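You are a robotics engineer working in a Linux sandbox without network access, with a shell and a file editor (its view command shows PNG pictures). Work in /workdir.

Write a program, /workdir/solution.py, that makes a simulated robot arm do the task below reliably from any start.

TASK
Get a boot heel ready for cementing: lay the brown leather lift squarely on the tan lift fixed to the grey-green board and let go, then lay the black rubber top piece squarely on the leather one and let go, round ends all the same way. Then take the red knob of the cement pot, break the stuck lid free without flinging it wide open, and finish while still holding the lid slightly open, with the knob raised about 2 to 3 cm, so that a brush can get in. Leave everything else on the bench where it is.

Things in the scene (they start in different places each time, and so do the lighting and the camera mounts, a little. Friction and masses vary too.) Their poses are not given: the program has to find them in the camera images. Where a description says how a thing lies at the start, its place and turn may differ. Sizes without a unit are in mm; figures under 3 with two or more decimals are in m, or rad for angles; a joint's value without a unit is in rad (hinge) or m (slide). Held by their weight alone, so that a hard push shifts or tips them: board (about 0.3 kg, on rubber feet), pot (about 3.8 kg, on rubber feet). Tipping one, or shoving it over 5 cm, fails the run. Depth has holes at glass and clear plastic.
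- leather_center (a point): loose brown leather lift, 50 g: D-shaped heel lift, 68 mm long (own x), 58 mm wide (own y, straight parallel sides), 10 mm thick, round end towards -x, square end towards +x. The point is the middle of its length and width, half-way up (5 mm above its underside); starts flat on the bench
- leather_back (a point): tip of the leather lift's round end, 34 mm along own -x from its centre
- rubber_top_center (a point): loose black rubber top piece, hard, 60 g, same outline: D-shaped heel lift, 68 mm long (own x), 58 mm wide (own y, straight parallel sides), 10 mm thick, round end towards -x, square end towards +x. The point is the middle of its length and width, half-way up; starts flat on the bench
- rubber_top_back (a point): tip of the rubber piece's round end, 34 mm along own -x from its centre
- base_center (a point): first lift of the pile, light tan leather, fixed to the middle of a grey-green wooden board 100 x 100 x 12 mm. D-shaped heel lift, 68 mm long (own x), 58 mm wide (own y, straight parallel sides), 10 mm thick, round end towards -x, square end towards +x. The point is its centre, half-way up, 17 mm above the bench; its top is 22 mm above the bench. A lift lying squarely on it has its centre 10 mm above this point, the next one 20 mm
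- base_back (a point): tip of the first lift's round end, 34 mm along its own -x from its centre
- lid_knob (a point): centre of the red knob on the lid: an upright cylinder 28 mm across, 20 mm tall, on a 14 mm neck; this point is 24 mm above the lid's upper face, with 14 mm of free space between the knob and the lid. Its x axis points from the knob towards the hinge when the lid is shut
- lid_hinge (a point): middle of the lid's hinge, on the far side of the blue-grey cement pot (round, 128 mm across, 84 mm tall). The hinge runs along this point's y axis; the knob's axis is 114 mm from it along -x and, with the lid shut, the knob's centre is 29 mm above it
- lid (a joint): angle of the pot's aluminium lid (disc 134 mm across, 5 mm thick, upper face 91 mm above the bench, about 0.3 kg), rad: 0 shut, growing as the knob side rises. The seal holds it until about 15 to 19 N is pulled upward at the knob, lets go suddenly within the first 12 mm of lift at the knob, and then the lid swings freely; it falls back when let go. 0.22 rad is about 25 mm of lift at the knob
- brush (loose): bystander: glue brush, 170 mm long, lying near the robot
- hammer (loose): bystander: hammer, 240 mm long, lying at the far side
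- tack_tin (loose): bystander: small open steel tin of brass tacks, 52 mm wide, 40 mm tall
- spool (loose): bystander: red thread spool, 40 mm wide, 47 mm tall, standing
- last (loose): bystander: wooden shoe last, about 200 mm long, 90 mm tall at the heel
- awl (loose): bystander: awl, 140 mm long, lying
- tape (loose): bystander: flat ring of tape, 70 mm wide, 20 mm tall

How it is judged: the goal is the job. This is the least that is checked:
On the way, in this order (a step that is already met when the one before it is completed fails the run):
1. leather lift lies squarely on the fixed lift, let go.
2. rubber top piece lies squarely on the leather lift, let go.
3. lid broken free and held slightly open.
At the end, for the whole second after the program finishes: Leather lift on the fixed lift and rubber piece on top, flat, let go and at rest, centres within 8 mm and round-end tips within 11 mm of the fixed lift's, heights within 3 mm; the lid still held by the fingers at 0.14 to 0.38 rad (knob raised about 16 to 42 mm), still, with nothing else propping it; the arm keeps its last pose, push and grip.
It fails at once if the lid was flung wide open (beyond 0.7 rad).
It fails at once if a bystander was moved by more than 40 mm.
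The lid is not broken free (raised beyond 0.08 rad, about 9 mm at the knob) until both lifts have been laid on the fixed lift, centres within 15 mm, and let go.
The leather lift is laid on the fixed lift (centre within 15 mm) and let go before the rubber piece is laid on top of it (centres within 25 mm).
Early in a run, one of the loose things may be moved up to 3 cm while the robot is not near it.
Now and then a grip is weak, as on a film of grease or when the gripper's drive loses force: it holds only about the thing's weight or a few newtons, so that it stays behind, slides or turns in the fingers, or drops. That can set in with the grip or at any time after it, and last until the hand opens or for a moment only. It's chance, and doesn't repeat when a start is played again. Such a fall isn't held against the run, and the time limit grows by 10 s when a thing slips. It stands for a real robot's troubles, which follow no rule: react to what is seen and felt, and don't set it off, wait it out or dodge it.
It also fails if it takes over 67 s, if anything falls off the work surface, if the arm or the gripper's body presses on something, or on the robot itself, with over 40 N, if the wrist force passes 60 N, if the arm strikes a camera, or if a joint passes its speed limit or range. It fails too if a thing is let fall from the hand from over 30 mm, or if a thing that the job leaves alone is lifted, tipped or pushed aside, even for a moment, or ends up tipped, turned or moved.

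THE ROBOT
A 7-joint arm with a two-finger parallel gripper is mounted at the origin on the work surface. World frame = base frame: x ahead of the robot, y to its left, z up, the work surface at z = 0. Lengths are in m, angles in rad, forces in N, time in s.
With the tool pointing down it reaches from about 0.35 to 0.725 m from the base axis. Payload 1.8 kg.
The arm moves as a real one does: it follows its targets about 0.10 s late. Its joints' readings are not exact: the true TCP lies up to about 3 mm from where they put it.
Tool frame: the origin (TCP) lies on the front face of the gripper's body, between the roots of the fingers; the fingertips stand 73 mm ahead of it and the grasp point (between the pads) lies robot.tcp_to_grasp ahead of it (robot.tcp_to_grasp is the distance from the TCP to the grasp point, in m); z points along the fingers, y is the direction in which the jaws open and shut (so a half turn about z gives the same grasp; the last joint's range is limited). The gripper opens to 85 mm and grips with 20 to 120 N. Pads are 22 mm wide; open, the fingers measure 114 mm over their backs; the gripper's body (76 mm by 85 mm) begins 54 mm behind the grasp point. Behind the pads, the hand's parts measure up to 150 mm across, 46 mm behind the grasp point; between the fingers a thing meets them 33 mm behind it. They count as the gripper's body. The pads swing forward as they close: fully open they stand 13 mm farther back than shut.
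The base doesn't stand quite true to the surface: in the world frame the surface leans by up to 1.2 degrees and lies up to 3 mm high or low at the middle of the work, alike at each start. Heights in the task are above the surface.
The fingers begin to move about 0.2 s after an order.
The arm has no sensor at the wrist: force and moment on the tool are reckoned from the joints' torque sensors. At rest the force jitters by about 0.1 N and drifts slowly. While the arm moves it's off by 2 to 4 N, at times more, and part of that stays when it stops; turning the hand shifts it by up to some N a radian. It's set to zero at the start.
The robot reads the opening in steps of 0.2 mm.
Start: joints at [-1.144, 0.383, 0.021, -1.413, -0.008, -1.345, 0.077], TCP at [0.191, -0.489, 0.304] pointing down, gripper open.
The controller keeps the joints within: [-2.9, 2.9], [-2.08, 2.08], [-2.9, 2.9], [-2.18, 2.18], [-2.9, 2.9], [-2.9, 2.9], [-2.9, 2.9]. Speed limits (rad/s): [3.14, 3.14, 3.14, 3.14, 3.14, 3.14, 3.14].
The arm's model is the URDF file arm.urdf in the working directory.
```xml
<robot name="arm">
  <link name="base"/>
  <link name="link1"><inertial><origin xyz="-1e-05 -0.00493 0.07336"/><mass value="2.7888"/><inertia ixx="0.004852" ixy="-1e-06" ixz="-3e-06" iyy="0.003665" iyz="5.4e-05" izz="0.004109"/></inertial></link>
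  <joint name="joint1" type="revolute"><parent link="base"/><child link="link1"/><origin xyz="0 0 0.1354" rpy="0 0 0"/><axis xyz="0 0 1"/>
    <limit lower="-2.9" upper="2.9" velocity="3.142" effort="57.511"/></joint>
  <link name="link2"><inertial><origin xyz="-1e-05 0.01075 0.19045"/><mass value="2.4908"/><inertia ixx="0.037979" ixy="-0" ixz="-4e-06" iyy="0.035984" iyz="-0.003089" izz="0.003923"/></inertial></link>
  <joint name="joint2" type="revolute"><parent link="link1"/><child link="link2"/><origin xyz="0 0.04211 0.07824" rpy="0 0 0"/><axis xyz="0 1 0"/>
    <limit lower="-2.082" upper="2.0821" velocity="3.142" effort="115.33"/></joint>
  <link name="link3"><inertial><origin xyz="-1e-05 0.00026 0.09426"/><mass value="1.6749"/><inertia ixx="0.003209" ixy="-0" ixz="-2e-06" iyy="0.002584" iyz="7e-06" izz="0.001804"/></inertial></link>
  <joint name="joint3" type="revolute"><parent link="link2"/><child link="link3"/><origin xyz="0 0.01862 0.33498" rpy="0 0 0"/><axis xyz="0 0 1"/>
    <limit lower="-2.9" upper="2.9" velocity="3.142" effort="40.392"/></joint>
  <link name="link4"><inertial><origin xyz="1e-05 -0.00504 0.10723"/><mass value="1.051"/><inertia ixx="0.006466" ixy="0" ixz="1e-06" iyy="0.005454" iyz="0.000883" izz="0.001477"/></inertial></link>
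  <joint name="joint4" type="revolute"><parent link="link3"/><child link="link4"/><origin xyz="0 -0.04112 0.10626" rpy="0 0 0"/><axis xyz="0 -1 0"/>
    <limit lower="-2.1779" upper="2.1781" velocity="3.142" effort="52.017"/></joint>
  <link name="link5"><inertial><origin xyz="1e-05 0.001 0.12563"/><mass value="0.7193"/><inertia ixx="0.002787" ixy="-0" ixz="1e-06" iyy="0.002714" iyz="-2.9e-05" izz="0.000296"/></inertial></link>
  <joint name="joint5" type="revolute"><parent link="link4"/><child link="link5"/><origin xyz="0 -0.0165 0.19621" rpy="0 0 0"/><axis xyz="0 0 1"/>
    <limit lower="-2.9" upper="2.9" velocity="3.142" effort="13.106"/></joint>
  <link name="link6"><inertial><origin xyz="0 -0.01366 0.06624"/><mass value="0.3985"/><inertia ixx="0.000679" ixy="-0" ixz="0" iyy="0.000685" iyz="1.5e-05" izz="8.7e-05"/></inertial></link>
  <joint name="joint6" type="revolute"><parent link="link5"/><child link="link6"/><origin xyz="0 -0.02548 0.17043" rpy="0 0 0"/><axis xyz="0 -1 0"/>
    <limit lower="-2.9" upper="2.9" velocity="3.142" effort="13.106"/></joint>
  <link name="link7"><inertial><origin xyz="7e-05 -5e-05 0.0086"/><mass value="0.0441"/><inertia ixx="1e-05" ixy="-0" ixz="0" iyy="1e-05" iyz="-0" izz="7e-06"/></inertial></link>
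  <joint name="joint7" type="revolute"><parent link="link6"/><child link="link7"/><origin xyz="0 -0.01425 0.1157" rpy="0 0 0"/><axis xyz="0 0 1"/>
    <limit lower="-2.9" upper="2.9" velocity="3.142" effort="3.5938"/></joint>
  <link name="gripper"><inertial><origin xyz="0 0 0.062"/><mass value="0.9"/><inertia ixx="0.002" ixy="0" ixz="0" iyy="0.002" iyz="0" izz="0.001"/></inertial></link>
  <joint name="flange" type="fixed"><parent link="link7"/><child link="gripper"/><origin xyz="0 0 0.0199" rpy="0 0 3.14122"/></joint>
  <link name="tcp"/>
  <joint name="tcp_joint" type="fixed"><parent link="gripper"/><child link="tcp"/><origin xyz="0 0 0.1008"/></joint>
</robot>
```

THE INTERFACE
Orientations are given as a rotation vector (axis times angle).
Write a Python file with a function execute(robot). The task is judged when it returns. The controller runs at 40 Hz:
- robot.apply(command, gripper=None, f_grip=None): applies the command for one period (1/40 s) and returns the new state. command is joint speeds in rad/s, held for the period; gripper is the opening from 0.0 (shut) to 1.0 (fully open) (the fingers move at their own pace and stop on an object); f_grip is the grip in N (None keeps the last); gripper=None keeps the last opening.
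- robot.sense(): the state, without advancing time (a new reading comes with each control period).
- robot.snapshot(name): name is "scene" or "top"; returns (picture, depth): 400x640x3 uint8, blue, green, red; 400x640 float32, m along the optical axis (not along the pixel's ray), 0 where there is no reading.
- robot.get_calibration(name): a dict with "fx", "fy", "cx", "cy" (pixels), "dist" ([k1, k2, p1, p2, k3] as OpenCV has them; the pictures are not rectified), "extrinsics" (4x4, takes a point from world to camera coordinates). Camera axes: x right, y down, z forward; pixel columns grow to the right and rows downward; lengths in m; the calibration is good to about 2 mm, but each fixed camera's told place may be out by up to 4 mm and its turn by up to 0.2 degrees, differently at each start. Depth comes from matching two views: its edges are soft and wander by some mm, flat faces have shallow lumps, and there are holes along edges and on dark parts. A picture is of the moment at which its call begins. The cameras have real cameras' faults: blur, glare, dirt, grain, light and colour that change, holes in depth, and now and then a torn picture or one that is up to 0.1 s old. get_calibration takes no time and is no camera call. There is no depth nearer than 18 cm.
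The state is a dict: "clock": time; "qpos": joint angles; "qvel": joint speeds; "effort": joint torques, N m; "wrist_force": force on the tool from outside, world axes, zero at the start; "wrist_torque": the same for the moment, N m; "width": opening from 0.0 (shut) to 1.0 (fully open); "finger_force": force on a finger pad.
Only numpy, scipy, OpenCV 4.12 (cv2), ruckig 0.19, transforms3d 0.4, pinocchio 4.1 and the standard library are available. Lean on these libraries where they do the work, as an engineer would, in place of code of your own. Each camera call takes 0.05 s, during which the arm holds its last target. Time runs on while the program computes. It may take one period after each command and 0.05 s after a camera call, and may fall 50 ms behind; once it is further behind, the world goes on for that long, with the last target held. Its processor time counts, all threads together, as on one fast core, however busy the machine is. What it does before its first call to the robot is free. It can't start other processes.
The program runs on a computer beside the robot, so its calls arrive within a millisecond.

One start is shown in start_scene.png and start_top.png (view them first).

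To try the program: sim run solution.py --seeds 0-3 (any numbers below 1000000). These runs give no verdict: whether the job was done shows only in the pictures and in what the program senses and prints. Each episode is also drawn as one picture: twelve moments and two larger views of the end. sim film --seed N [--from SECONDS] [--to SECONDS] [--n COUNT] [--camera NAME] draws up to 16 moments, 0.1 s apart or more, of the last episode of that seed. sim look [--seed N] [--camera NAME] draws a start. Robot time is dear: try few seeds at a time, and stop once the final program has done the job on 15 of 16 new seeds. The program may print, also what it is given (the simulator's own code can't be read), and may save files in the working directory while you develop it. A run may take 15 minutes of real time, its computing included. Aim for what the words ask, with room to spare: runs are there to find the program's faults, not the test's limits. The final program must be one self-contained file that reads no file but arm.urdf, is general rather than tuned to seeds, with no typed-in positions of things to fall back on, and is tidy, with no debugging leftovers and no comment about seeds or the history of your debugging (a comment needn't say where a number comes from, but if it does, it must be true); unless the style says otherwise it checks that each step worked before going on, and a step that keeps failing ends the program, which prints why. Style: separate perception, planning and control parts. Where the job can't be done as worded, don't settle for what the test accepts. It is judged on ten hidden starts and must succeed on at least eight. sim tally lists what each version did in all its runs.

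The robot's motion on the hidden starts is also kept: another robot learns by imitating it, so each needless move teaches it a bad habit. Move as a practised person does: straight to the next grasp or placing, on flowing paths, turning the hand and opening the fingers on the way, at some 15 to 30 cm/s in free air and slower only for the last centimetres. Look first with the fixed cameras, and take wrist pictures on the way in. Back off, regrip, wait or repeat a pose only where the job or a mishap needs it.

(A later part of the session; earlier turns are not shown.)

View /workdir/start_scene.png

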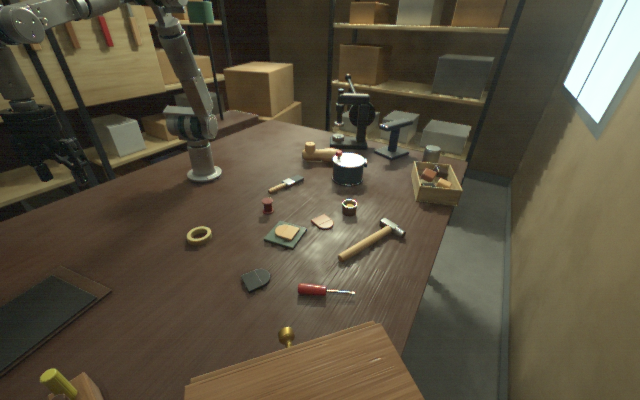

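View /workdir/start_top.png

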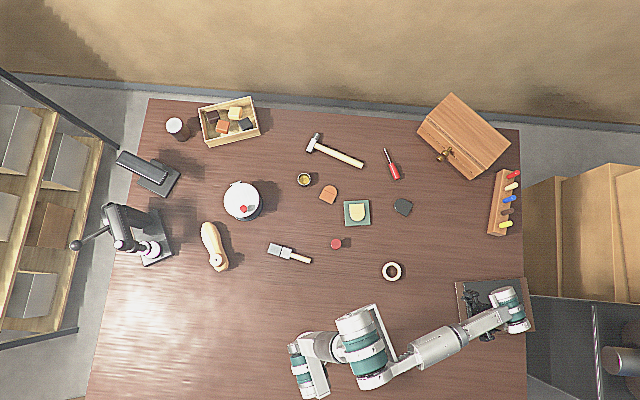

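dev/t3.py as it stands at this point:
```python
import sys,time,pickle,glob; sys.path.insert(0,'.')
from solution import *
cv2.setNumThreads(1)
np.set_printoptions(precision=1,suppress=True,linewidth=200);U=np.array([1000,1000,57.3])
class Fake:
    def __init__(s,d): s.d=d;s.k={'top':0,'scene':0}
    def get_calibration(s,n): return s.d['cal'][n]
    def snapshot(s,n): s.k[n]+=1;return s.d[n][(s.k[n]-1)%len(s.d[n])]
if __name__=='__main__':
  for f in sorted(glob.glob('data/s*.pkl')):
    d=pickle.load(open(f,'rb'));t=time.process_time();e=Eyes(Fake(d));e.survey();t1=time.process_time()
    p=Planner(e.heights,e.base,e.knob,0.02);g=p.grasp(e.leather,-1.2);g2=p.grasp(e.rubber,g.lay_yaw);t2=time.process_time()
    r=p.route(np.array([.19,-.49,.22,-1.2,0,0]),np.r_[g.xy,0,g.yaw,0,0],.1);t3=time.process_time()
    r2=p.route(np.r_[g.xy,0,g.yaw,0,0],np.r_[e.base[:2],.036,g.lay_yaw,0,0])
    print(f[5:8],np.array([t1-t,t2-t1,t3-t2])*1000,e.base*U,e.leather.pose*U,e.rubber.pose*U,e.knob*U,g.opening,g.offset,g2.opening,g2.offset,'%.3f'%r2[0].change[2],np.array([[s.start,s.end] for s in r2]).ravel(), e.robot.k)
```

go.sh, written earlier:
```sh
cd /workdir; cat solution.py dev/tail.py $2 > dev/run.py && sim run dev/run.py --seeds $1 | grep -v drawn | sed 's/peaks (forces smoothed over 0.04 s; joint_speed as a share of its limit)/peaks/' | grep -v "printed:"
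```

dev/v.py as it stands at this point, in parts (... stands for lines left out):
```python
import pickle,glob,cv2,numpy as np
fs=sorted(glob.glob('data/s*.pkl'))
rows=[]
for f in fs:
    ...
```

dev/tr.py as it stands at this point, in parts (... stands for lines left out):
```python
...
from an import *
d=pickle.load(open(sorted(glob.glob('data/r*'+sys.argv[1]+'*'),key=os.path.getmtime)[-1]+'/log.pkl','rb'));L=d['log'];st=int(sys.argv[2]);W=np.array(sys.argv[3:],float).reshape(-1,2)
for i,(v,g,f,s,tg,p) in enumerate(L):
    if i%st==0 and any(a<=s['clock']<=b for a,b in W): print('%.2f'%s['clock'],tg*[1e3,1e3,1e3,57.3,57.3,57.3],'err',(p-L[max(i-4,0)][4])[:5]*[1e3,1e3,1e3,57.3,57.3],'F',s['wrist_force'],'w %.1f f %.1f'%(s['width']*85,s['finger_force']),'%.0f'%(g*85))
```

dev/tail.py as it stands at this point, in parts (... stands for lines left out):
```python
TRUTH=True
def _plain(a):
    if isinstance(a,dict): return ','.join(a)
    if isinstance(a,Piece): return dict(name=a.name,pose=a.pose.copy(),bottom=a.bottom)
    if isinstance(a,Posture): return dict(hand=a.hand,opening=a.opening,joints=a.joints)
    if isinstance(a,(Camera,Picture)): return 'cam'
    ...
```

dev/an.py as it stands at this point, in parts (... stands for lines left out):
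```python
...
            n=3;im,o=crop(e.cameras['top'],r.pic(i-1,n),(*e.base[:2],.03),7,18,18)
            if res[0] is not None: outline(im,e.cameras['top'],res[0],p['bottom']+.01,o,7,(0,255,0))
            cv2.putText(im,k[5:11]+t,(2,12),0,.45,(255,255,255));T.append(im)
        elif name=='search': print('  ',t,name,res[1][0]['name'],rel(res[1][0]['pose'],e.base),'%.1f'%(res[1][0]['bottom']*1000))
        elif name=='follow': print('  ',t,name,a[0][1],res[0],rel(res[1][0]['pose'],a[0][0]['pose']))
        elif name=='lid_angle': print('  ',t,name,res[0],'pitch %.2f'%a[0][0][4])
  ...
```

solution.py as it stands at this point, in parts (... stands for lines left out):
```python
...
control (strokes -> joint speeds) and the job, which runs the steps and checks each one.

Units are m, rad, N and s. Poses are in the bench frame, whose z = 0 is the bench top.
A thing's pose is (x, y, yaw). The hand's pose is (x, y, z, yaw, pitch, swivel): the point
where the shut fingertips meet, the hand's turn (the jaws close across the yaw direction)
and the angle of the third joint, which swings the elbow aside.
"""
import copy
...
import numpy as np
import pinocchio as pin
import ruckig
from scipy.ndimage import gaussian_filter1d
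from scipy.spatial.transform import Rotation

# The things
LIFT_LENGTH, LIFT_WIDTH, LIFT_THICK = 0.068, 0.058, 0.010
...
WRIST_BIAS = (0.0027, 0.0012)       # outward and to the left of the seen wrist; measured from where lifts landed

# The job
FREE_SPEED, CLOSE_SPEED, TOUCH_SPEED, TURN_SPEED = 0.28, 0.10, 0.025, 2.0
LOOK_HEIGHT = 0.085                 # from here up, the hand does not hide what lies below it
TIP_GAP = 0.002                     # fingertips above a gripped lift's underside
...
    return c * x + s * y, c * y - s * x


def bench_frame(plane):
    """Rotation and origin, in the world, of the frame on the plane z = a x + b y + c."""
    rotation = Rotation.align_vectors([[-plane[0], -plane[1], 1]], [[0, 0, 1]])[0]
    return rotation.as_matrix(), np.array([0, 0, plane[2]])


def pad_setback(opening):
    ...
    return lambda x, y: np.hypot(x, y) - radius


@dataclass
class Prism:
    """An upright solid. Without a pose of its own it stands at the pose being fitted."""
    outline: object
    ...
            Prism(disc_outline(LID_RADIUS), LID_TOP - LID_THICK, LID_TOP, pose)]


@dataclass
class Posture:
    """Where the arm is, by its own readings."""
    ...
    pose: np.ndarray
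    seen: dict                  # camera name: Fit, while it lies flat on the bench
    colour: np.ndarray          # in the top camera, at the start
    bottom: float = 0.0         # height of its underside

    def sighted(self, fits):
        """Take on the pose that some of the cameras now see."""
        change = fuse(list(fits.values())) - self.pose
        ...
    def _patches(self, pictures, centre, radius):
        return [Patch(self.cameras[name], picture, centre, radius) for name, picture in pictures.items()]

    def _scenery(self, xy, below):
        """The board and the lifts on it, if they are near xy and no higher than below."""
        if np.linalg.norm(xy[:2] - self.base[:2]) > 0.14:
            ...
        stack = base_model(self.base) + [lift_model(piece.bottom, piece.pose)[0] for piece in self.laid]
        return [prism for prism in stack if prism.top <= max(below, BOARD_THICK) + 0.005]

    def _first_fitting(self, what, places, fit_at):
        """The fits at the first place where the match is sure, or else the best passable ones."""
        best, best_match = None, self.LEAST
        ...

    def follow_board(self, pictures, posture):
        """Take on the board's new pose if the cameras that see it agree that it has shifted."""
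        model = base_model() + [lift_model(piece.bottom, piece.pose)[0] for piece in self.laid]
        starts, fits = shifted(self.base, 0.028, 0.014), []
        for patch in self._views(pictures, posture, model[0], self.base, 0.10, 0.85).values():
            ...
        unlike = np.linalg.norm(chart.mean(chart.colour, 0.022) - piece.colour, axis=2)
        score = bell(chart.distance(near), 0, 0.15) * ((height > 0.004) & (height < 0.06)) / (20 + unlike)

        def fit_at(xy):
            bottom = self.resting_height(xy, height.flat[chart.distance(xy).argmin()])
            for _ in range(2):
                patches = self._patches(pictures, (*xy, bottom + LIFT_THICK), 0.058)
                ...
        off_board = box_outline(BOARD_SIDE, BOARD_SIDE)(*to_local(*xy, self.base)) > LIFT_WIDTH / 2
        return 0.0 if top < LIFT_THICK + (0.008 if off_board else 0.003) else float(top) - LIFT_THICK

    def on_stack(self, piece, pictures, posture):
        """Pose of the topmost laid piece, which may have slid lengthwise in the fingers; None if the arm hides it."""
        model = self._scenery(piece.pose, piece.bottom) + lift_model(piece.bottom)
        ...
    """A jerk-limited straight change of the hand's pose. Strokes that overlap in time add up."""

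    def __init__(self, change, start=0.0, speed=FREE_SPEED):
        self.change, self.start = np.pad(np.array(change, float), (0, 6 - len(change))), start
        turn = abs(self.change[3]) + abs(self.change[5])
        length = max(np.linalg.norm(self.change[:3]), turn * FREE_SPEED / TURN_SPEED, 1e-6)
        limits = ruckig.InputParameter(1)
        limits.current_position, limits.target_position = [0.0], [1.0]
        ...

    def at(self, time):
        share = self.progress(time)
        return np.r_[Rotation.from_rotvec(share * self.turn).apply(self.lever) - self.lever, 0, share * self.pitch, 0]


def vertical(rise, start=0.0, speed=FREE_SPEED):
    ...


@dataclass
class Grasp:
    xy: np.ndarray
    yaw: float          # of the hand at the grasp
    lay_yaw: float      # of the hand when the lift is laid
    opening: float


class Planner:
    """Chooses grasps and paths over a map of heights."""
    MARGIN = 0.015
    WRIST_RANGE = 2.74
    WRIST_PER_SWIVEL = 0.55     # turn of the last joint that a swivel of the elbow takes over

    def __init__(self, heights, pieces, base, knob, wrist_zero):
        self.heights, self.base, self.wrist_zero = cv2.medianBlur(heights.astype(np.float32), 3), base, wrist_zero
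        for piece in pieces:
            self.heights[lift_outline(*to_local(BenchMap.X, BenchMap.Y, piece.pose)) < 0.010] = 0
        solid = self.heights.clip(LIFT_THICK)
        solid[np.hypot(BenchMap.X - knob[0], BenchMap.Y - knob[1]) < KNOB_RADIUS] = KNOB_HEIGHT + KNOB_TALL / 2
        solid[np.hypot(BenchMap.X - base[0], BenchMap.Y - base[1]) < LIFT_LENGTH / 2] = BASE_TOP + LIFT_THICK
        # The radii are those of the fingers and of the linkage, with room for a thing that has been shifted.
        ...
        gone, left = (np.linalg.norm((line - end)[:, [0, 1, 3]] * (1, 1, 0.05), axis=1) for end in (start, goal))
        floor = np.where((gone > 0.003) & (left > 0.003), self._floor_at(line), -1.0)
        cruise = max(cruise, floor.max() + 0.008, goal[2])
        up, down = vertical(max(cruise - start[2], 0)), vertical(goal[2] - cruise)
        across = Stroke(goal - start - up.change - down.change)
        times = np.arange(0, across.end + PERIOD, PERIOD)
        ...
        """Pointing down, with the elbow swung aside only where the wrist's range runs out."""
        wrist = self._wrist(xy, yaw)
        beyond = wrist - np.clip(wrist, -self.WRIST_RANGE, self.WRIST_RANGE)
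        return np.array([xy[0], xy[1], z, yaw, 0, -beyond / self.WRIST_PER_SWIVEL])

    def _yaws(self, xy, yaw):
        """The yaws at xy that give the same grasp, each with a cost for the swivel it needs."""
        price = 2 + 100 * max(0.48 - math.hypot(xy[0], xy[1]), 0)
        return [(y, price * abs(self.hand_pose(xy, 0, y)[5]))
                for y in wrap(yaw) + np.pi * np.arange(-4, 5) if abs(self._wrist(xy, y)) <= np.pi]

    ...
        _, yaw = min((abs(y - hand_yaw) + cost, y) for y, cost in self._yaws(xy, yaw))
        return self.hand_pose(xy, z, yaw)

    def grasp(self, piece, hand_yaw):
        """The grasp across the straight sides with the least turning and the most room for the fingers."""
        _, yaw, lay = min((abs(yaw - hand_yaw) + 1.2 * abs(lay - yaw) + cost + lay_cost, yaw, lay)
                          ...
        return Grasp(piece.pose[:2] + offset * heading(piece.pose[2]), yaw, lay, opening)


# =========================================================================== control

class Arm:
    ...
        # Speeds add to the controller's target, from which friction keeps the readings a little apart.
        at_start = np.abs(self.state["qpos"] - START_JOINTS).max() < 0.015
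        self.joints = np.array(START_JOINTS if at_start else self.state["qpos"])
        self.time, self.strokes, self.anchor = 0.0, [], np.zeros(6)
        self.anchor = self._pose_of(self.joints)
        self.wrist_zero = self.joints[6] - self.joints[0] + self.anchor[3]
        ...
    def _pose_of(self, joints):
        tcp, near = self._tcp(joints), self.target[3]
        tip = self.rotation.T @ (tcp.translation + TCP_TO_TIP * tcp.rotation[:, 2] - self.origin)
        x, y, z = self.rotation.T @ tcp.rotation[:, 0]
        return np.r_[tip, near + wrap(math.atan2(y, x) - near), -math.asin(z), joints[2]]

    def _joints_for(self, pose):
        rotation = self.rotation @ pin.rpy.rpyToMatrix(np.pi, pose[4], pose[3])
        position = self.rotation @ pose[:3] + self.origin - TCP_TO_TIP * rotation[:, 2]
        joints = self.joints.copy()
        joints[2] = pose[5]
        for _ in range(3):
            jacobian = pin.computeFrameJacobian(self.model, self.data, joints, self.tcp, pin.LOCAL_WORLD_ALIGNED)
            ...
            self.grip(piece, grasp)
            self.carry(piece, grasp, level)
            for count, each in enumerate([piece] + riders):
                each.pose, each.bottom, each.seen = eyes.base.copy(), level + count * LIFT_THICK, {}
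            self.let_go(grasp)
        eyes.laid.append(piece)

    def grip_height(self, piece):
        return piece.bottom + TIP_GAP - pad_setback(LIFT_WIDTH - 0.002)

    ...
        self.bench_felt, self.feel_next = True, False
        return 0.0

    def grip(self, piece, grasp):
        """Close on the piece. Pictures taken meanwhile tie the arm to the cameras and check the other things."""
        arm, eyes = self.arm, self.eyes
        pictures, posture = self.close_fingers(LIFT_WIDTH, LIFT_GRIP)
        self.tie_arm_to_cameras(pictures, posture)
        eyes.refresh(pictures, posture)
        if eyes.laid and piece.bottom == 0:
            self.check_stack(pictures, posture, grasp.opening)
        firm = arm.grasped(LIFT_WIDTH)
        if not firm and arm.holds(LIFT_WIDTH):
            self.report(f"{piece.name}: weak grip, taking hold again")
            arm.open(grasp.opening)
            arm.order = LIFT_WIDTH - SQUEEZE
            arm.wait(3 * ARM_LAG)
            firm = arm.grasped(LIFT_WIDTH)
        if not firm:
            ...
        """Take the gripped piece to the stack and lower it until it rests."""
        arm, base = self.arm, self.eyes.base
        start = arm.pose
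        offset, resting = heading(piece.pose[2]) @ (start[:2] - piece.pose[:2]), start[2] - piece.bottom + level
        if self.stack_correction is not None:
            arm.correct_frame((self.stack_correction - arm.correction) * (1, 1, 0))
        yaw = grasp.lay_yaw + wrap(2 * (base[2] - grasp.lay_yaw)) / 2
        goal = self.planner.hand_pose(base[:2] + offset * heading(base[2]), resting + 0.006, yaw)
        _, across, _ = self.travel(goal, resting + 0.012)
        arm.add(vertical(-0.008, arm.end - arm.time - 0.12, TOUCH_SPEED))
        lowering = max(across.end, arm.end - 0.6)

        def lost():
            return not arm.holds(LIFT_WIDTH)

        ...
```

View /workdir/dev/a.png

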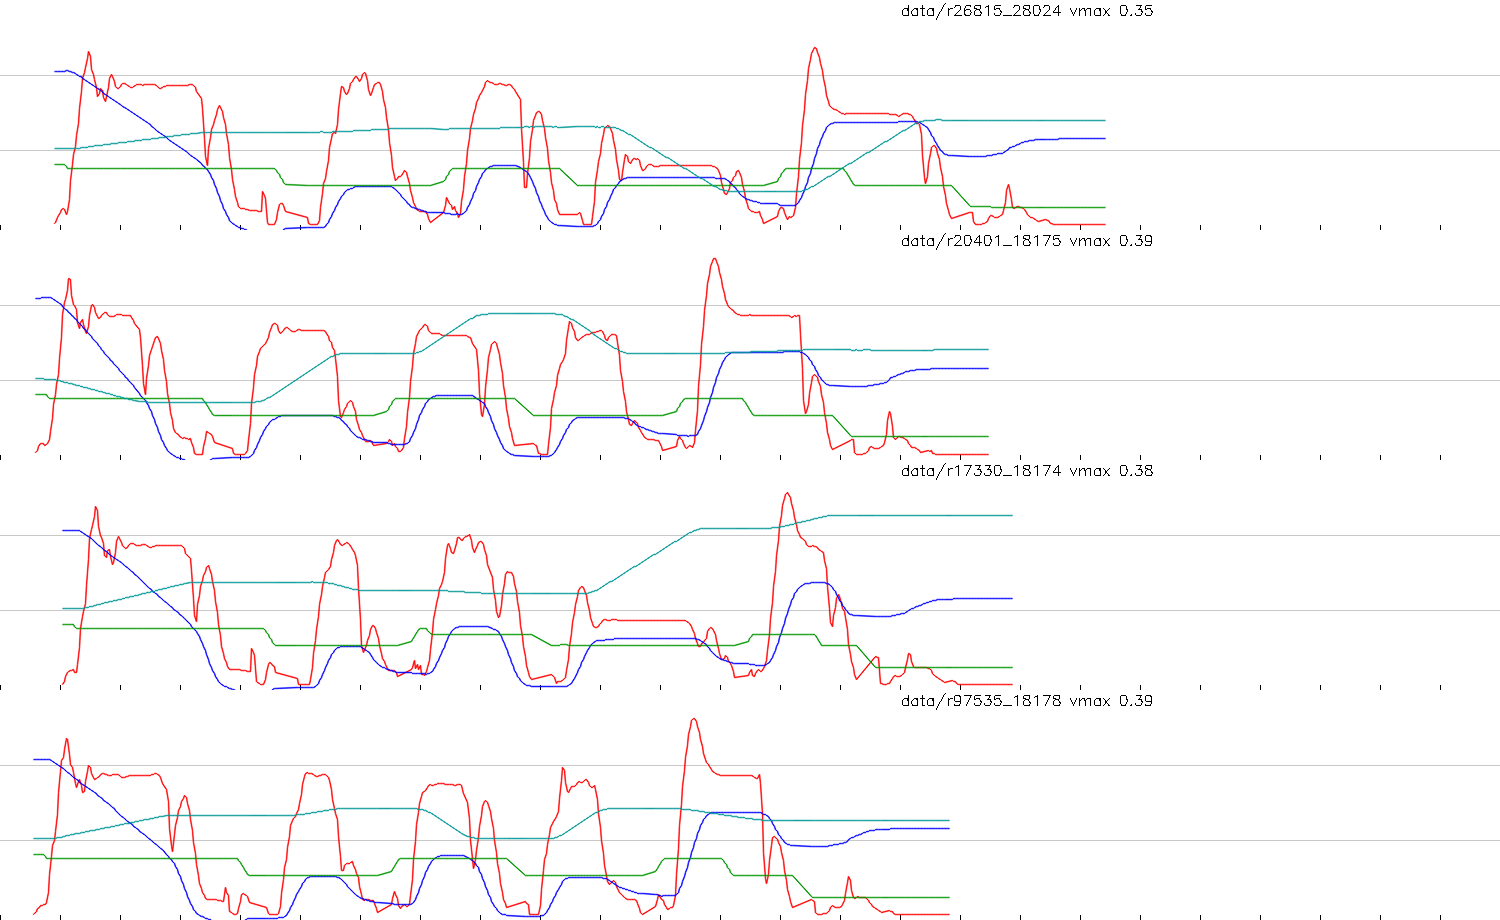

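```bash
cd /workdir && python3 - <<'E'
s=open('solution.py').read()
def rep(a,b):
    global s
    assert s.count(a)==1,a
    s=s.replace(a,b)
rep("FREE_SPEED, CLOSE_SPEED, TOUCH_SPEED, TURN_SPEED = 0.28, 0.10, 0.025, 2.0","FREE_SPEED, RISE_SPEED, CLOSE_SPEED, TOUCH_SPEED, TURN_SPEED = 0.27, 0.16, 0.10, 0.025, 2.0")
rep("up, down = vertical(max(cruise - start[2], 0)), vertical","up, down = vertical(max(cruise - start[2], 0), speed=RISE_SPEED), vertical")
open('solution.py','w').write(s)
E
cat > dev/hk.py <<'E'
def drop_hook(job,plan):
    """plan: list of (number laid, distance to the base) at which the fingers are forced open once."""
    r=job.arm.robot;ap=r.apply;st={'n':0}
    def apply(c,gripper=None,f_grip=None):
        a=job.arm
        if plan and st['n']==0:
            k,d=plan[0]
            if k<2 and len(job.eyes.laid)==k and a.holds(LIFT_WIDTH) and a.firm() and a.pose[2]>.03 and np.linalg.norm(a.pose[:2]-job.eyes.base[:2])<d: st['n']=8;plan.pop(0);print('   inject drop at',a.state['clock'])
            if k==2 and abs(a.pose[4])>d: st['n']=8;plan.pop(0);print('   inject knob slip at',a.state['clock'])
        if st['n']>0: st['n']-=1;gripper=(.068 if a.opening>.045 else .037)/.085
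        return ap(c,gripper=gripper,f_grip=f_grip)
    r.apply=apply
E
mk(){ cat dev/hk.py > dev/h.py; echo "def HOOK(job): drop_hook(job,$1)" >> dev/h.py; }
mk "[(0,.16),(2,.15)]"; sh dev/go.sh 8 dev/h.py;  mk "[(0,.085)]"; sh dev/go.sh 9 dev/h.py; mk "[(1,.055)]"; sh dev/go.sh 10 dev/h.py; python3 dev/an.py 3 | grep -v wrist
```

```text
seed 8: ran (25.98 s, 0.98 s of it while the program computed)
  peaks: {'wrist_N': 17.02, 'joint_speed': 0.68}
      2.2 s  leather lift: has shifted
       inject drop at 5.4833
      7.3 s  leather lift: it slipped out of the fingers
     14.9 s  leather lift laid: centre 2.5 mm and tip 2.5 mm off
     19.2 s  rubber top piece laid: centre 2.2 mm and tip 2.3 mm off
       inject knob slip at 20.0167
     21.2 s  lid: the knob slipped (lid at 0.09 rad)
     22.0 s  rubber top piece laid: centre 2.2 mm and tip 2.5 mm off
     23.3 s  lid held ajar at 0.20 rad
    saved r17489_8295
1 run
seed 9: ran (31.69 s, 4.14 s of it while the program computed)
  peaks: {'wrist_N': 20.32, 'joint_speed': 0.57}
       board moved [-13.1  19.8  -0.2]
       inject drop at 5.5917
      7.6 s  leather lift: it slipped out of the fingers
     12.6 s  leather lift: the fingers found no firm grip
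     17.9 s  leather lift: the fingers found no firm grip
     22.6 s  leather lift: the fingers met something on the way down
     27.5 s  leather lift: the fingers met something on the way down
    Stopped: 5 tries at the leather lift failed, the last because the fingers met something on the way down
    saved r57337_12800
1 run
seed 10: ran (19.51 s, 1.16 s of it while the program computed)
  peaks: {'wrist_N': 14.09, 'joint_speed': 0.5}
       pot moved [-14.1   9.7   0.5]
      9.3 s  leather lift laid: centre 1.4 mm and tip 1.2 mm off
       inject drop at 10.4917
     12.5 s  rubber top piece: it slipped out of the fingers
     15.5 s  rubber top piece laid: centre 3.1 mm and tip 3.9 mm off
     16.9 s  lid held ajar at 0.23 rad
    saved r30182_19268
1 run
data/r17489_8295 base [504.4   8.3  11.9] L [ 376.9 -267.3  186.1] R [ 622.5 -132.6  342. ]
     2.3 follow scene True [-17.9  -5.   -0.4]
     7.8 search leather lift [-50.7 -80.3 -57. ] 0.0
    14.9 on_stack leather lift [-1.5 -2.  -0.1]
    19.1 on_stack rubber top piece [ 1.4 -1.7  0.4]
    20.3 lid_angle 0.1649999999999999 pitch 0.22
    20.5 lid_angle 0.09499999999999992 pitch 0.22
    21.9 on_stack rubber top piece [ 1.2 -1.8  0.6]
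    23.3 lid_angle 0.20499999999999985 pitch 0.23
data/r57337_12800 base [ 457.6 -294.6   11.5] L [ 524.3 -153.9  110.2] R [560.4  -4.2   7.9]
     8.2 search leather lift [21.2 31.1 24.3] 22.7
    13.2 search leather lift [16.8 44.4 24.3] 16.1
    18.4 search leather lift [13.  53.2 25. ] 13.0
    23.2 search leather lift [13.  53.2 25. ] 13.3
    28.1 search leather lift [12.7 52.5 25.2] 13.9
data/r30182_19268 base [ 482.  -173.8  345.6] L [621.5 -60.   48.3] R [476.3  45.7 302.5]
     9.2 on_stack leather lift [0.8 1.1 0.5]
    13.0 search rubber top piece [ 1.9 -3.6  1.4] 32.0
    15.4 on_stack rubber top piece [ 1.2 -2.8  1.4]
    16.8 lid_angle 0.25499999999999984 pitch 0.23
```

```bash
cd /workdir && cat > dev/t18.py <<'E'
import sys; sys.path.insert(0,'dev')
from an import *
T=[]
for k in sys.argv[1:]:
    r,e=load(sorted(glob.glob('data/r'+k+'*'),key=os.path.getmtime)[-1])
    for name,i,a,res in r.d['ev']:
        if name=='base': e.base=a
        if name=='search':
            p=res[1][0];sh=r.shots[i-16:i];j=len(sh)
            while sh[j-1][0]=='scene': j-=1
            for n,pic in(('top',Picture.merged([x[2] for x in sh[j-4:j]])),('scene',r.pic(i,4))):
                im,o=crop(e.cameras[n],pic,(*e.base[:2],.02),*((7,27,27) if n=='top' else (3,63,63)));outline(im,e.cameras[n],p['pose'],p['bottom']+.01,o,7 if n=='top' else 3,(0,255,0));T.append(im)
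sheet(T,4)
E
python3 dev/t18.py 57337 17489; python3 dev/tr.py 17489 6 7 13
```

View /workdir/dev/a.png

```text
7.08 [488.1 108.2 150.  -29.5   0.    0. ] err [-0.7  1.1  0.2  0.2 -0. ] F [ 2.7  2.  -1.5] w 80.0 f 0.0 80
8.45 [488.1 104.3 149.4 -29.8   0.    0. ] err [-0.2  0.2 -0.2  0.   0. ] F [2.6 0.5 1.5] w 80.0 f 0.0 80
8.60 [487.5  80.1 145.4 -31.7   0.    0. ] err [0.5 8.8 0.3 0.5 0.2] F [2.5 4.7 0.1] w 80.0 f 0.0 80
8.75 [486.5  41.2 139.  -34.7   0.    0. ] err [ 1.6  6.9  0.   0.8 -0.1] F [2.4 3.5 0.2] w 80.0 f 0.0 80
8.90 [485.6   1.2 132.4 -37.8   0.    0. ] err [ 1.8  7.1  0.1  0.9 -0.1] F [ 2.3  2.6 -1.9] w 80.0 f 0.0 80
9.05 [484.6 -38.7 125.9 -40.9   0.    0. ] err [ 1.9  5.5  0.7  0.6 -0.1] F [ 2.2  1.9 -1.2] w 80.0 f 0.0 80
9.20 [483.8 -75.2 114.  -43.8   0.    0. ] err [ 1.9  4.4  2.6  0.5 -0.2] F [ 1.5  1.6 -0.5] w 80.0 f 0.0 80
9.40 [483.4 -91.6  83.5 -45.1   0.    0. ] err [ 0.1 -6.5 -0.6 -0.3 -0.4] F [2.9 1.4 0.6] w 80.0 f 0.0 80
9.55 [483.3 -92.8  43.3 -45.1   0.    0. ] err [-0.  -4.3  7.  -0.1 -0.3] F [ 1.9  1.8 -1.7] w 80.0 f 0.0 80
9.70 [483.3 -92.8   8.7 -45.1   0.    0. ] err [ 1.7  1.7  7.1  0.3 -0.1] F [1.1 1.1 0.2] w 80.0 f 0.0 80
9.85 [483.3 -92.8  -3.8 -45.1   0.    0. ] err [ 0.7 -0.8  4.7  0.2 -0.1] F [ 1.8  1.7 -1.2] w 80.0 f 0.0 80
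10.00 [483.3 -92.8  -7.6 -45.1   0.    0. ] err [ 0.2 -0.8  1.5  0.1 -0.1] F [ 1.   0.8 -0.7] w 80.0 f 0.0 80
10.15 [483.3 -92.8 -11.4 -45.1   0.    0. ] err [ 0.1 -1.1  1.   0.  -0.1] F [ 1.2  0.2 -0.4] w 80.0 f 0.0 80
10.30 [483.3 -92.8 -13.8 -45.1   0.    0. ] err [-0.1 -0.6  1.4 -0.2 -0.1] F [ 0.6  0.9 13.5] w 80.0 f 7.0 44
10.45 [483.3 -92.8  -7.4 -45.1   0.    0. ] err [-0.1 -0.6  1.5 -0.2 -0.1] F [ 1.3  0.4 10.1] w 80.0 f 5.0 44
10.60 [483.3 -92.8  -2.3 -45.1   0.    0. ] err [ 0.3 -0.6 -1.7 -0.1 -0.2] F [ 2.9  1.6 11.4] w 60.6 f 5.9 44
10.95 [483.7 -91.2  -2.1 -45.1   0.    0. ] err [ 0.5  0.9 -1.8 -0.  -0.2] F [4.4 0.8 6.8] w 55.7 f 43.4 44
11.10 [483.7 -91.2   6.8 -45.1   0.    0. ] err [-0.7 -0.4 -2.9  0.3 -0. ] F [ 3.4  1.3 -4. ] w 55.5 f 42.3 44
11.25 [483.7 -91.1  29.5 -45.1   0.    0. ] err [-4.9  0.2 -6.1 -0.1  0.6] F [ 1.3  1.1 -2.3] w 55.5 f 42.3 44
11.40 [486.3 -84.1  50.2 -41.2   0.    0. ] err [-1.8 -1.6 -5.9 -0.1  0.1] F [ 2.6  0.5 -2.6] w 55.5 f 42.3 44
11.55 [495.  -59.7  55.  -27.7   0.    0. ] err [-3.6 -4.3 -4.2 -1.4  0.2] F [ 1.9 -0.9 -1.9] w 55.5 f 42.4 44
11.70 [506.2 -28.8  55.  -10.6   0.    0. ] err [-3.8 -6.  -0.2 -2.9  0.1] F [ 2.8  1.2 -0.6] w 55.5 f 42.4 44
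11.85 [516.2  -1.   55.    4.9   0.    0. ] err [-3.3 -5.8  0.4 -2.9  0. ] F [ 4.1 -0.  -1.4] w 55.5 f 42.4 44
12.00 [520.5  10.9  49.7  11.5   0.    0. ] err [-1.6 -1.2  0.5 -1.7 -0.2] F [ 5.   3.1 -1.5] w 55.5 f 42.4 44
12.15 [520.7  11.7  33.   11.9   0.    0. ] err [-0.7  1.6  2.8 -0.2 -0.1] F [ 3.1  1.5 -0.4] w 55.5 f 42.4 44
12.30 [520.7  11.7  23.8  11.9   0.    0. ] err [ 1.7  2.2  3.7  0.2 -0.3] F [ 4.9  2.1 -0.8] w 55.5 f 42.4 44
12.45 [520.7  11.7  20.   11.9   0.    0. ] err [ 0.5 -0.9  1.  -0.  -0.1] F [4.5 0.7 0. ] w 55.5 f 42.4 44
12.60 [520.7  11.7  16.4  11.9   0.    0. ] err [ 0.2 -0.3  0.6  0.  -0. ] F [ 5.4  1.4 -0.7] w 55.5 f 42.4 44
12.95 [520.9  11.7  15.9  11.9   0.    0. ] err [ 1.  -1.1  0.6 -0.  -0.1] F [ 6.4  4.3 -1.6] w 68.4 f 0.0 80
```

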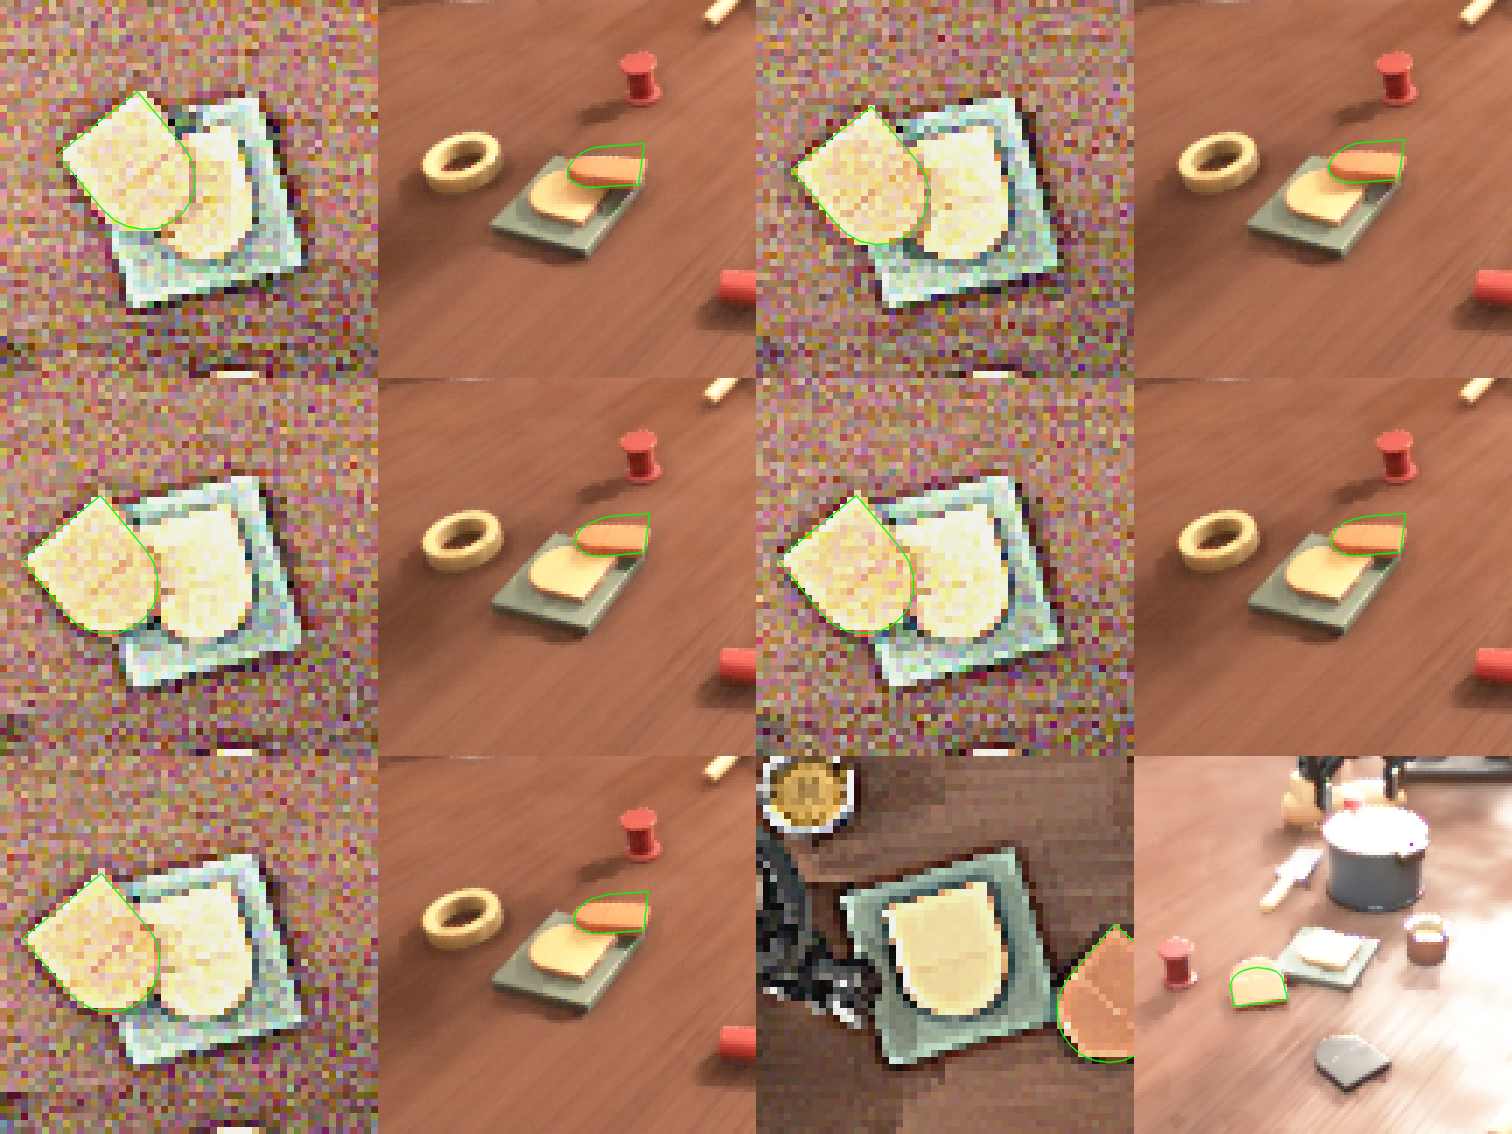

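```bash
cd /workdir && cp solution.py dev/v3_solution.py && python3 - <<'E'
s=open('solution.py').read()
def rep(a,b,n=1):
    global s
    assert s.count(a)==n,(s.count(a),a)
    s=s.replace(a,b)
def between(a,b,new):
    global s
    i=s.index(a);j=s.index(b,i);s=s[:i]+new+s[j:]
rep("""The hand's pose is (x, y, z, yaw, pitch, swivel): the point
where the shut fingertips meet, the hand's turn (the jaws close across the yaw direction)
and the angle of the third joint, which swings the elbow aside.""","""The hand's pose is (x, y, z, yaw, pitch, roll, swivel): the
point where the shut fingertips meet, the hand's turn (the jaws close across the yaw direction)
and the angle of the third joint, which swings the elbow aside.""")
rep("from scipy.ndimage import gaussian_filter1d\n","from scipy.ndimage import gaussian_filter1d\nfrom scipy.optimize import linprog\n")
rep('''def bench_frame(plane):
    """Rotation and origin, in the world, of the frame on the plane z = a x + b y + c."""
    rotation = Rotation.align_vectors([[-plane[0], -plane[1], 1]], [[0, 0, 1]])[0]
    return rotation.as_matrix(), np.array([0, 0, plane[2]])
''','''def tilt_of(slope):
    """The rotation matrix that tips a level plane to a slope (dz/dx, dz/dy)."""
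    return Rotation.align_vectors([[-slope[0], -slope[1], 1]], [[0, 0, 1]])[0].as_matrix()


def bench_frame(plane):
    """Rotation and origin, in the world, of the frame on the plane z = a x + b y + c."""
    return tilt_of(plane[:2]), np.array([0, 0, plane[2]])
''')
rep('''@dataclass
class Posture:''','''def top_heights(prisms, x, y):
    return np.max([prism.top * (prism.outline(*to_local(x, y, prism.pose)) < 0) for prism in prisms], 0)


def settle(pose, prisms):
    """Height (at its centre) and slope of the underside of a lift that has sunk as low as the prisms let it."""
    x, y = np.mgrid[-0.046:0.046:0.002, -0.046:0.046:0.002] + pose[:2, None, None]
    under = lift_outline(*to_local(x, y, pose)) < 0
    plane = np.c_[np.ones(under.sum()), x[under] - pose[0], y[under] - pose[1]]
    lowest = linprog(np.r_[1, LIFT_CENTROID * heading(pose[2])], -plane, -top_heights(prisms, x[under], y[under]),
                     bounds=(None, None)).x.round(4)
    return lowest[0], tuple(lowest[1:])


@dataclass
class Posture:''')
rep("""    bottom: float = 0.0         # height of its underside

""","""    bottom: float = 0.0         # height of its underside, at the centre
    slope: tuple = (0.0, 0.0)

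    @property
    def foot(self):
        return np.r_[self.pose[:2], self.bottom]

""")
between("    def _scenery(self, xy, below):","    def _first_fitting",'''    def _laid_lifts(self):
        return [lift_model(piece.bottom, piece.pose)[0] for piece in self.laid]

    def _scenery(self, xy, below):
        """The board and the lifts on it, if they are near xy and no higher than below."""
        if np.linalg.norm(xy[:2] - self.base[:2]) > 0.14:
            return []
        return [prism for prism in base_model(self.base) + self._laid_lifts()
                if prism.top <= max(below, BOARD_THICK) + LIFT_THICK / 2]

    def neighbours(self, piece):
        """The board, the stack and the other piece on the bench."""
        others = [lift_model(0, other.pose)[0] for other in self.pieces if other is not piece and other.bottom == 0]
        return base_model(self.base) + self._laid_lifts() + others

''')
rep("model = base_model() + [lift_model(piece.bottom, piece.pose)[0] for piece in self.laid]","model = base_model() + self._laid_lifts()")
between("        def fit_at(xy):\n            bottom = self.resting_height","    def on_stack(",'''        def rest_at(pose):
            """As it would lie on its known neighbours, unless it is seen to lie on something higher."""
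            bottom, slope = settle(pose, self.neighbours(piece))
            seen = float(height.flat[chart.distance(pose).argmin()]) - LIFT_THICK
            return (seen, (0.0, 0.0)) if seen > bottom + 0.008 else (bottom, slope)

        def fit_at(xy):
            pose = np.r_[xy, likely_yaw]
            for _ in range(2):
                bottom = rest_at(pose)[0]
                patches = self._patches(pictures, (*pose[:2], bottom + LIFT_THICK), 0.058)
                fits = fit_any_turn(patches, self._scenery(pose, bottom) + lift_model(bottom), pose[:2], likely_yaw)
                pose = fits[0].pose
            unlikeness = np.linalg.norm(fits[0].colour - piece.colour) / 50
            return sum(fit.match for fit in fits) / (1 + unlikeness ** 2), fits

        match, fits = max(map(fit_at, chart.peaks(score, 3)), key=lambda found: found[0], default=(0, []))
        if match < 0.3:
            raise JobError(f"cannot find the {piece.name} again")
        piece.bottom, piece.slope = rest_at(fits[0].pose)
        agree = not any(piece.slope) and np.linalg.norm(fits[0].pose[:2] - fits[1].pose[:2]) < 0.006
        piece.pose = fuse(fits) if agree else fits[0].pose
        piece.pose[:2] += LIFT_THICK * np.array(piece.slope)    # from its top face down to its underside
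        piece.seen = dict(zip(pictures, fits)) if agree and piece.bottom == 0 else {}

''')
rep("""(0, 6 - len(change))), start
        turn = abs(self.change[3]) + abs(self.change[5])
""","""(0, 7 - len(change))), start
        turn = np.abs(self.change[3:]).sum()
""")
rep("""        return np.r_[Rotation.from_rotvec(share * self.turn).apply(self.lever) - self.lever, 0, share * self.pitch, 0]
""","""        shift = Rotation.from_rotvec(share * self.turn).apply(self.lever) - self.lever
        return np.r_[shift, 0, share * self.pitch, 0, 0]
""")
between("class Grasp:","class Planner:",'''class Grasp:
    hand: np.ndarray
    width: float        # of the lift between the jaws
    opening: float
    lay_yaw: float      # of the hand when the lift is laid


''')
rep("""
    def __init__(self, heights, pieces, base, knob, wrist_zero):
        self.heights, self.base, self.wrist_zero = cv2.medianBlur(heights.astype(np.float32), 3), base, wrist_zero
        for piece in pieces:
            self.heights[lift_outline(*to_local(BenchMap.X, BenchMap.Y, piece.pose)) < 0.010] = 0
""","""    # Ways to hold a lift: the hand's turn against it, the width held, the hand's offset, the opening and a handicap.
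    HOLDS = [(0.0, LIFT_WIDTH, offset, opening, 0.3 * abs(offset - 0.005))
             for offset in (0.005, -0.001, 0.011, 0.017) for opening in (0.080, 0.076, 0.072)]
    HOLDS.append((np.pi / 2, LIFT_LENGTH, 0.0, FULL_OPENING, 0.008))

    def __init__(self, heights, pieces, base, knob, wrist_zero):
        \"\"\"The board and the pieces, which get moved, are left out of the map of heights.\"\"\"
        self.heights, self.base, self.wrist_zero = cv2.medianBlur(heights.astype(np.float32), 3), base, wrist_zero
        for prism in base_model(base) + [lift_model(0, piece.pose)[0] for piece in pieces]:
            self.heights[prism.outline(*to_local(BenchMap.X, BenchMap.Y, prism.pose)) < 0.010] = 0
""")
rep("yaw, 0, -beyond / self.WRIST_PER_SWIVEL])","yaw, 0, 0, -beyond / self.WRIST_PER_SWIVEL])")
rep("self.hand_pose(xy, 0, y)[5]","self.hand_pose(xy, 0, y)[6]")
between("    def grasp(self, piece, hand_yaw):","# =========================================================================== control",'''    def _roomiest_hold(self, piece, neighbours):
        near = np.hypot(BenchMap.X - piece.pose[0], BenchMap.Y - piece.pose[1]) < 0.11
        x, y = BenchMap.X[near], BenchMap.Y[near]
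        underside = piece.bottom + (np.c_[x, y] - piece.pose[:2]) @ piece.slope
        rise = np.maximum(self.heights[near], top_heights(neighbours, x, y)) - underside

        def merit(hold):
            turn, width, offset, opening, handicap = hold
            along, across = to_local(x, y, piece.pose + (0, 0, turn))
            to_fingers = box_outline(PAD_WIDTH, opening + 2 * FINGER_THICK)(along - offset, across)[rise > 0.008]
            to_linkage = box_outline(0.030, opening + 2 * LINKAGE_REACH)(along - offset, across)[rise > LINKAGE_HEIGHT]
            return min(to_fingers.min(initial=1.0), to_linkage.min(initial=1.0), (opening - width) / 2) - handicap

        return max(self.HOLDS, key=merit)[:4]

    def grasp(self, piece, neighbours, hand_yaw):
        """The grasp with the most room for the fingers and the least turning, tilted as the piece is."""
        turn, width, offset, opening = self._roomiest_hold(piece, neighbours)
        _, yaw, lay = min((abs(yaw - hand_yaw) + 1.2 * abs(lay - yaw) + cost + lay_cost, yaw, lay)
                          for yaw, cost in self._yaws(piece.pose, piece.pose[2] + turn)
                          for lay, lay_cost in self._yaws(self.base, self.base[2] + turn)
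                          if math.cos((yaw - piece.pose[2]) - (lay - self.base[2])) > 0)
        lever = np.r_[offset * heading(piece.pose[2]), TIP_GAP - pad_setback(width - 0.002)]
        tips = piece.foot + tilt_of(piece.slope) @ lever
        hand = self.hand_pose(tips, tips[2], yaw)
        hand[4:6] = np.arctan([-heading(yaw) @ piece.slope, heading(yaw + np.pi / 2) @ piece.slope])
        return Grasp(hand, width, opening, lay)


''')
rep("0.0, [], np.zeros(6)","0.0, [], np.zeros(7)")
rep("""        x, y, z = self.rotation.T @ tcp.rotation[:, 0]
        return np.r_[tip, near + wrap(math.atan2(y, x) - near), -math.asin(z), joints[2]]
""","""        roll, pitch, yaw = pin.rpy.matrixToRpy(self.rotation.T @ tcp.rotation)
        return np.r_[tip, near + wrap(yaw - near), pitch, wrap(roll - np.pi), joints[2]]
""")
rep("rpyToMatrix(np.pi, pose[4], pose[3])","rpyToMatrix(np.pi + pose[5], pose[4], pose[3])")
rep("joints[2] = pose[5]","joints[2] = pose[6]")
rep("""                each.pose, each.bottom, each.seen = eyes.base.copy(), level + count * LIFT_THICK, {}
""","""                each.pose, each.bottom = eyes.base.copy(), level + count * LIFT_THICK
                each.slope, each.seen = (0.0, 0.0), {}
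""")
between("    def grip_height(self, piece):","    def grip(self, piece, grasp):",'''    def feels_for_bench(self, piece):
        return self.feel_next and piece.bottom == 0

    def head_for(self, piece, cruise):
        """Set off for a piece. If the bench is to be felt for, the way ends just over it."""
        grasp = self.planner.grasp(piece, self.eyes.neighbours(piece), self.arm.goal[3])
        goal, self.arm.order = grasp.hand.copy(), grasp.opening
        if self.feels_for_bench(piece):
            goal[2] = 0.007 - pad_setback(grasp.opening)
        return grasp, self.travel(goal, cruise)

    def reach_for(self, piece):
        """Bring the open fingers around the piece, checking on the way that it is still there."""
        arm, eyes = self.arm, self.eyes
        grasp, (_, across, down) = self.head_for(piece, LOOK_HEIGHT if piece.seen else 0)
        if piece.seen:
            arm.run(max(down.start, across.end - 0.2))
            if eyes.has_moved(piece, {"scene": eyes.picture("scene")}, arm.posture(), 0.5):
                arm.brake()
                self.report(f"{piece.name}: has shifted")
                if not eyes.follow(piece, {"scene": eyes.picture("scene", 3)}, arm.posture()):
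                    self.look_for(piece, piece.pose, piece.pose[2])
                grasp, _ = self.head_for(piece, 0)
        if self.feels_for_bench(piece):
            arm.add(vertical(-0.018, arm.end - arm.time - 0.12, TOUCH_SPEED))
        if arm.run(stop=self.touching):
            self.take_in_touch(piece, grasp)
        arm.add(vertical(grasp.hand[2] - arm.goal[2], speed=CLOSE_SPEED))
        return grasp

    def take_in_touch(self, piece, grasp):
        """The open fingers have met something: the bench, a support close under a raised piece, or an obstacle."""
        arm = self.arm
        arm.halt()
        tips = arm.pose[2] + pad_setback(arm.opening)
        if piece.bottom == 0 and tips < (0.005 if self.bench_felt else 0.008):
            arm.correct_frame(np.array([0, 0, -tips]))
            self.bench_felt, self.feel_next = True, False
        elif piece.bottom > 0 and arm.pose[2] < grasp.hand[2] + 0.003:
            grasp.hand[2] = arm.pose[2] + 0.001
        else:
            self.back_off()
            self.look_for(piece, piece.pose, piece.pose[2])
            raise Mishap("the fingers met something on the way down")

''')
rep("self.close_fingers(LIFT_WIDTH, LIFT_GRIP)","self.close_fingers(grasp.width, LIFT_GRIP)")
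rep("arm.grasped(LIFT_WIDTH)","arm.grasped(grasp.width)",2)
rep("arm.holds(LIFT_WIDTH)","arm.holds(grasp.width)",2)
rep("arm.order = LIFT_WIDTH - SQUEEZE","arm.order = grasp.width - SQUEEZE")
rep("""        offset, resting = heading(piece.pose[2]) @ (start[:2] - piece.pose[:2]), start[2] - piece.bottom + level
""","""        lever = tilt_of(piece.slope).T @ (start[:3] - piece.foot)
        offset, resting = heading(start[3]) @ lever[:2], level + lever[2]   # the jaws have centred it crosswise
""")
rep("""        yaw = grasp.lay_yaw + wrap(2 * (base[2] - grasp.lay_yaw)) / 2
        goal = self.planner.hand_pose(base[:2] + offset * heading(base[2]), resting + 0.006, yaw)
""","""        yaw = grasp.lay_yaw + wrap(4 * (base[2] - grasp.lay_yaw)) / 4       # the board may have turned since
        goal = self.planner.hand_pose(base[:2] + offset * heading(yaw), resting + 0.006, yaw)
""")
rep("""        arm.add(vertical(-0.008, arm.end - arm.time - 0.12, TOUCH_SPEED))
        lowering = max(across.end, arm.end - 0.6)
""","""        lowering = max(across.end, arm.end - 0.25)
        arm.add(vertical(-0.010, arm.end - arm.time - 0.12, TOUCH_SPEED))
""")
open('solution.py','w').write(s)
E
sed -i 's/57.3,57.3,57.3\],/57.3,57.3,57.3,57.3][:len(tg)],/' dev/tr.py
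sed -i "s/bottom=a.bottom)/bottom=a.bottom,slope=a.slope)/" dev/tail.py
sed -i "s/'%.1f'%(res\[1\]\[0\]\['bottom'\]\*1000))/'%.1f'%(res[1][0]['bottom']*1000),res[1][0].get('slope'))/" dev/an.py
sed -i "s/a.holds(LIFT_WIDTH) and a.firm()/a.opening>.05 and a.firm()/; s/gripper=(.068 if a.opening>.045 else .037)/gripper=(st['w']+.012)/; s/st\['n'\]=8;/st['n']=8;st['w']=a.opening;/g" dev/hk.py
cat > dev/t19.py <<'E'
import sys,time; sys.path.insert(0,'dev')
from an import *
from t3 import Fake
np.set_printoptions(precision=2)
for f in sorted(glob.glob('data/s*.pkl')):
    d=pickle.load(open(f,'rb'));e=Eyes(Fake(d));e.survey();pl=Planner(e.heights,e.pieces,e.base,e.knob,0.)
    print(f,[pl._roomiest_hold(p,e.neighbours(p)) for p in e.pieces])
k=sorted(glob.glob('data/r57337*'))[0];r,e=load(k);pl=Planner(e.heights,e.pieces,e.base,e.knob,0.)
for name,i,a,res in r.d['ev']:
    if name=='base': e.base[:]=a
    if name=='search':
        r.i=i-12 if r.shots[i-12][0]=='top' and r.shots[i-9][0]=='top' and r.shots[i-13][0]=='scene' else i-8;p=e.pieces[0];t=time.process_time();e.search(p,a[0][1],a[0][2]);g=pl.grasp(p,e.neighbours(p),0.)
        print(rel(p.pose,e.base),p.bottom,np.array(p.slope),g.hand*[1e3,1e3,1e3,57.3,57.3,57.3,1],g.width,g.opening,time.process_time()-t)
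E
python3 dev/t19.py
```

```text
data/s00_944.pkl [(0.0, 0.058, 0.005, 0.08), (0.0, 0.058, 0.005, 0.08)]
data/s01_943.pkl [(0.0, 0.058, 0.005, 0.08), (0.0, 0.058, 0.005, 0.08)]
data/s02_2038.pkl [(0.0, 0.058, 0.005, 0.08), (0.0, 0.058, 0.005, 0.08)]
data/s03_2037.pkl [(0.0, 0.058, 0.005, 0.08), (0.0, 0.058, 0.005, 0.08)]
data/s04_2040.pkl [(0.0, 0.058, 0.005, 0.08), (0.0, 0.058, 0.005, 0.08)]
data/s05_2039.pkl [(0.0, 0.058, 0.005, 0.08), (0.0, 0.058, 0.005, 0.08)]
data/s06_4179.pkl [(0.0, 0.058, 0.005, 0.08), (0.0, 0.058, 0.005, 0.08)]
data/s07_4183.pkl [(0.0, 0.058, 0.005, 0.08), (0.0, 0.058, 0.005, 0.08)]
data/s08_4177.pkl [(0.0, 0.058, 0.005, 0.08), (0.0, 0.058, 0.005, 0.08)]
data/s08_4186.pkl [(0.0, 0.058, 0.005, 0.08), (0.0, 0.058, 0.005, 0.08)]
data/s10_6320.pkl [(0.0, 0.058, 0.005, 0.08), (0.0, 0.058, 0.005, 0.08)]
data/s11_6317.pkl [(0.0, 0.058, 0.005, 0.08), (0.0, 0.058, 0.005, 0.08)]
[21.15 27.32 18.47] 0.0205 [ 0.09 -0.47] [ 464.5  -242.58   17.76   29.75    8.66  -24.53   -0.  ] 0.058 0.072 0.7101501149999994
[16.8  40.41 24.49] 0.0157 [ 0.08 -0.39] [ 457.36 -230.01   12.81   35.77    9.42  -20.04   -0.  ] 0.058 0.072 0.7985850399999999
[13.02 48.87 24.48] 0.0138 [ 0.07 -0.34] [ 447.08 -225.7    11.78   35.76    8.26  -17.7    -0.  ] 0.058 0.076 0.7997535850000004
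[12.92 48.98 26.06] 0.0138 [ 0.07 -0.34] [ 451.77 -222.12   10.92   37.34    8.69  -17.38   -0.  ] 0.058 0.076 0.8082429179999995
[12.91 48.95 26.14] 0.0138 [ 0.07 -0.34] [ 451.77 -222.15   10.92   37.42    8.72  -17.37   -0.  ] 0.058 0.076 0.8619512660000002
```

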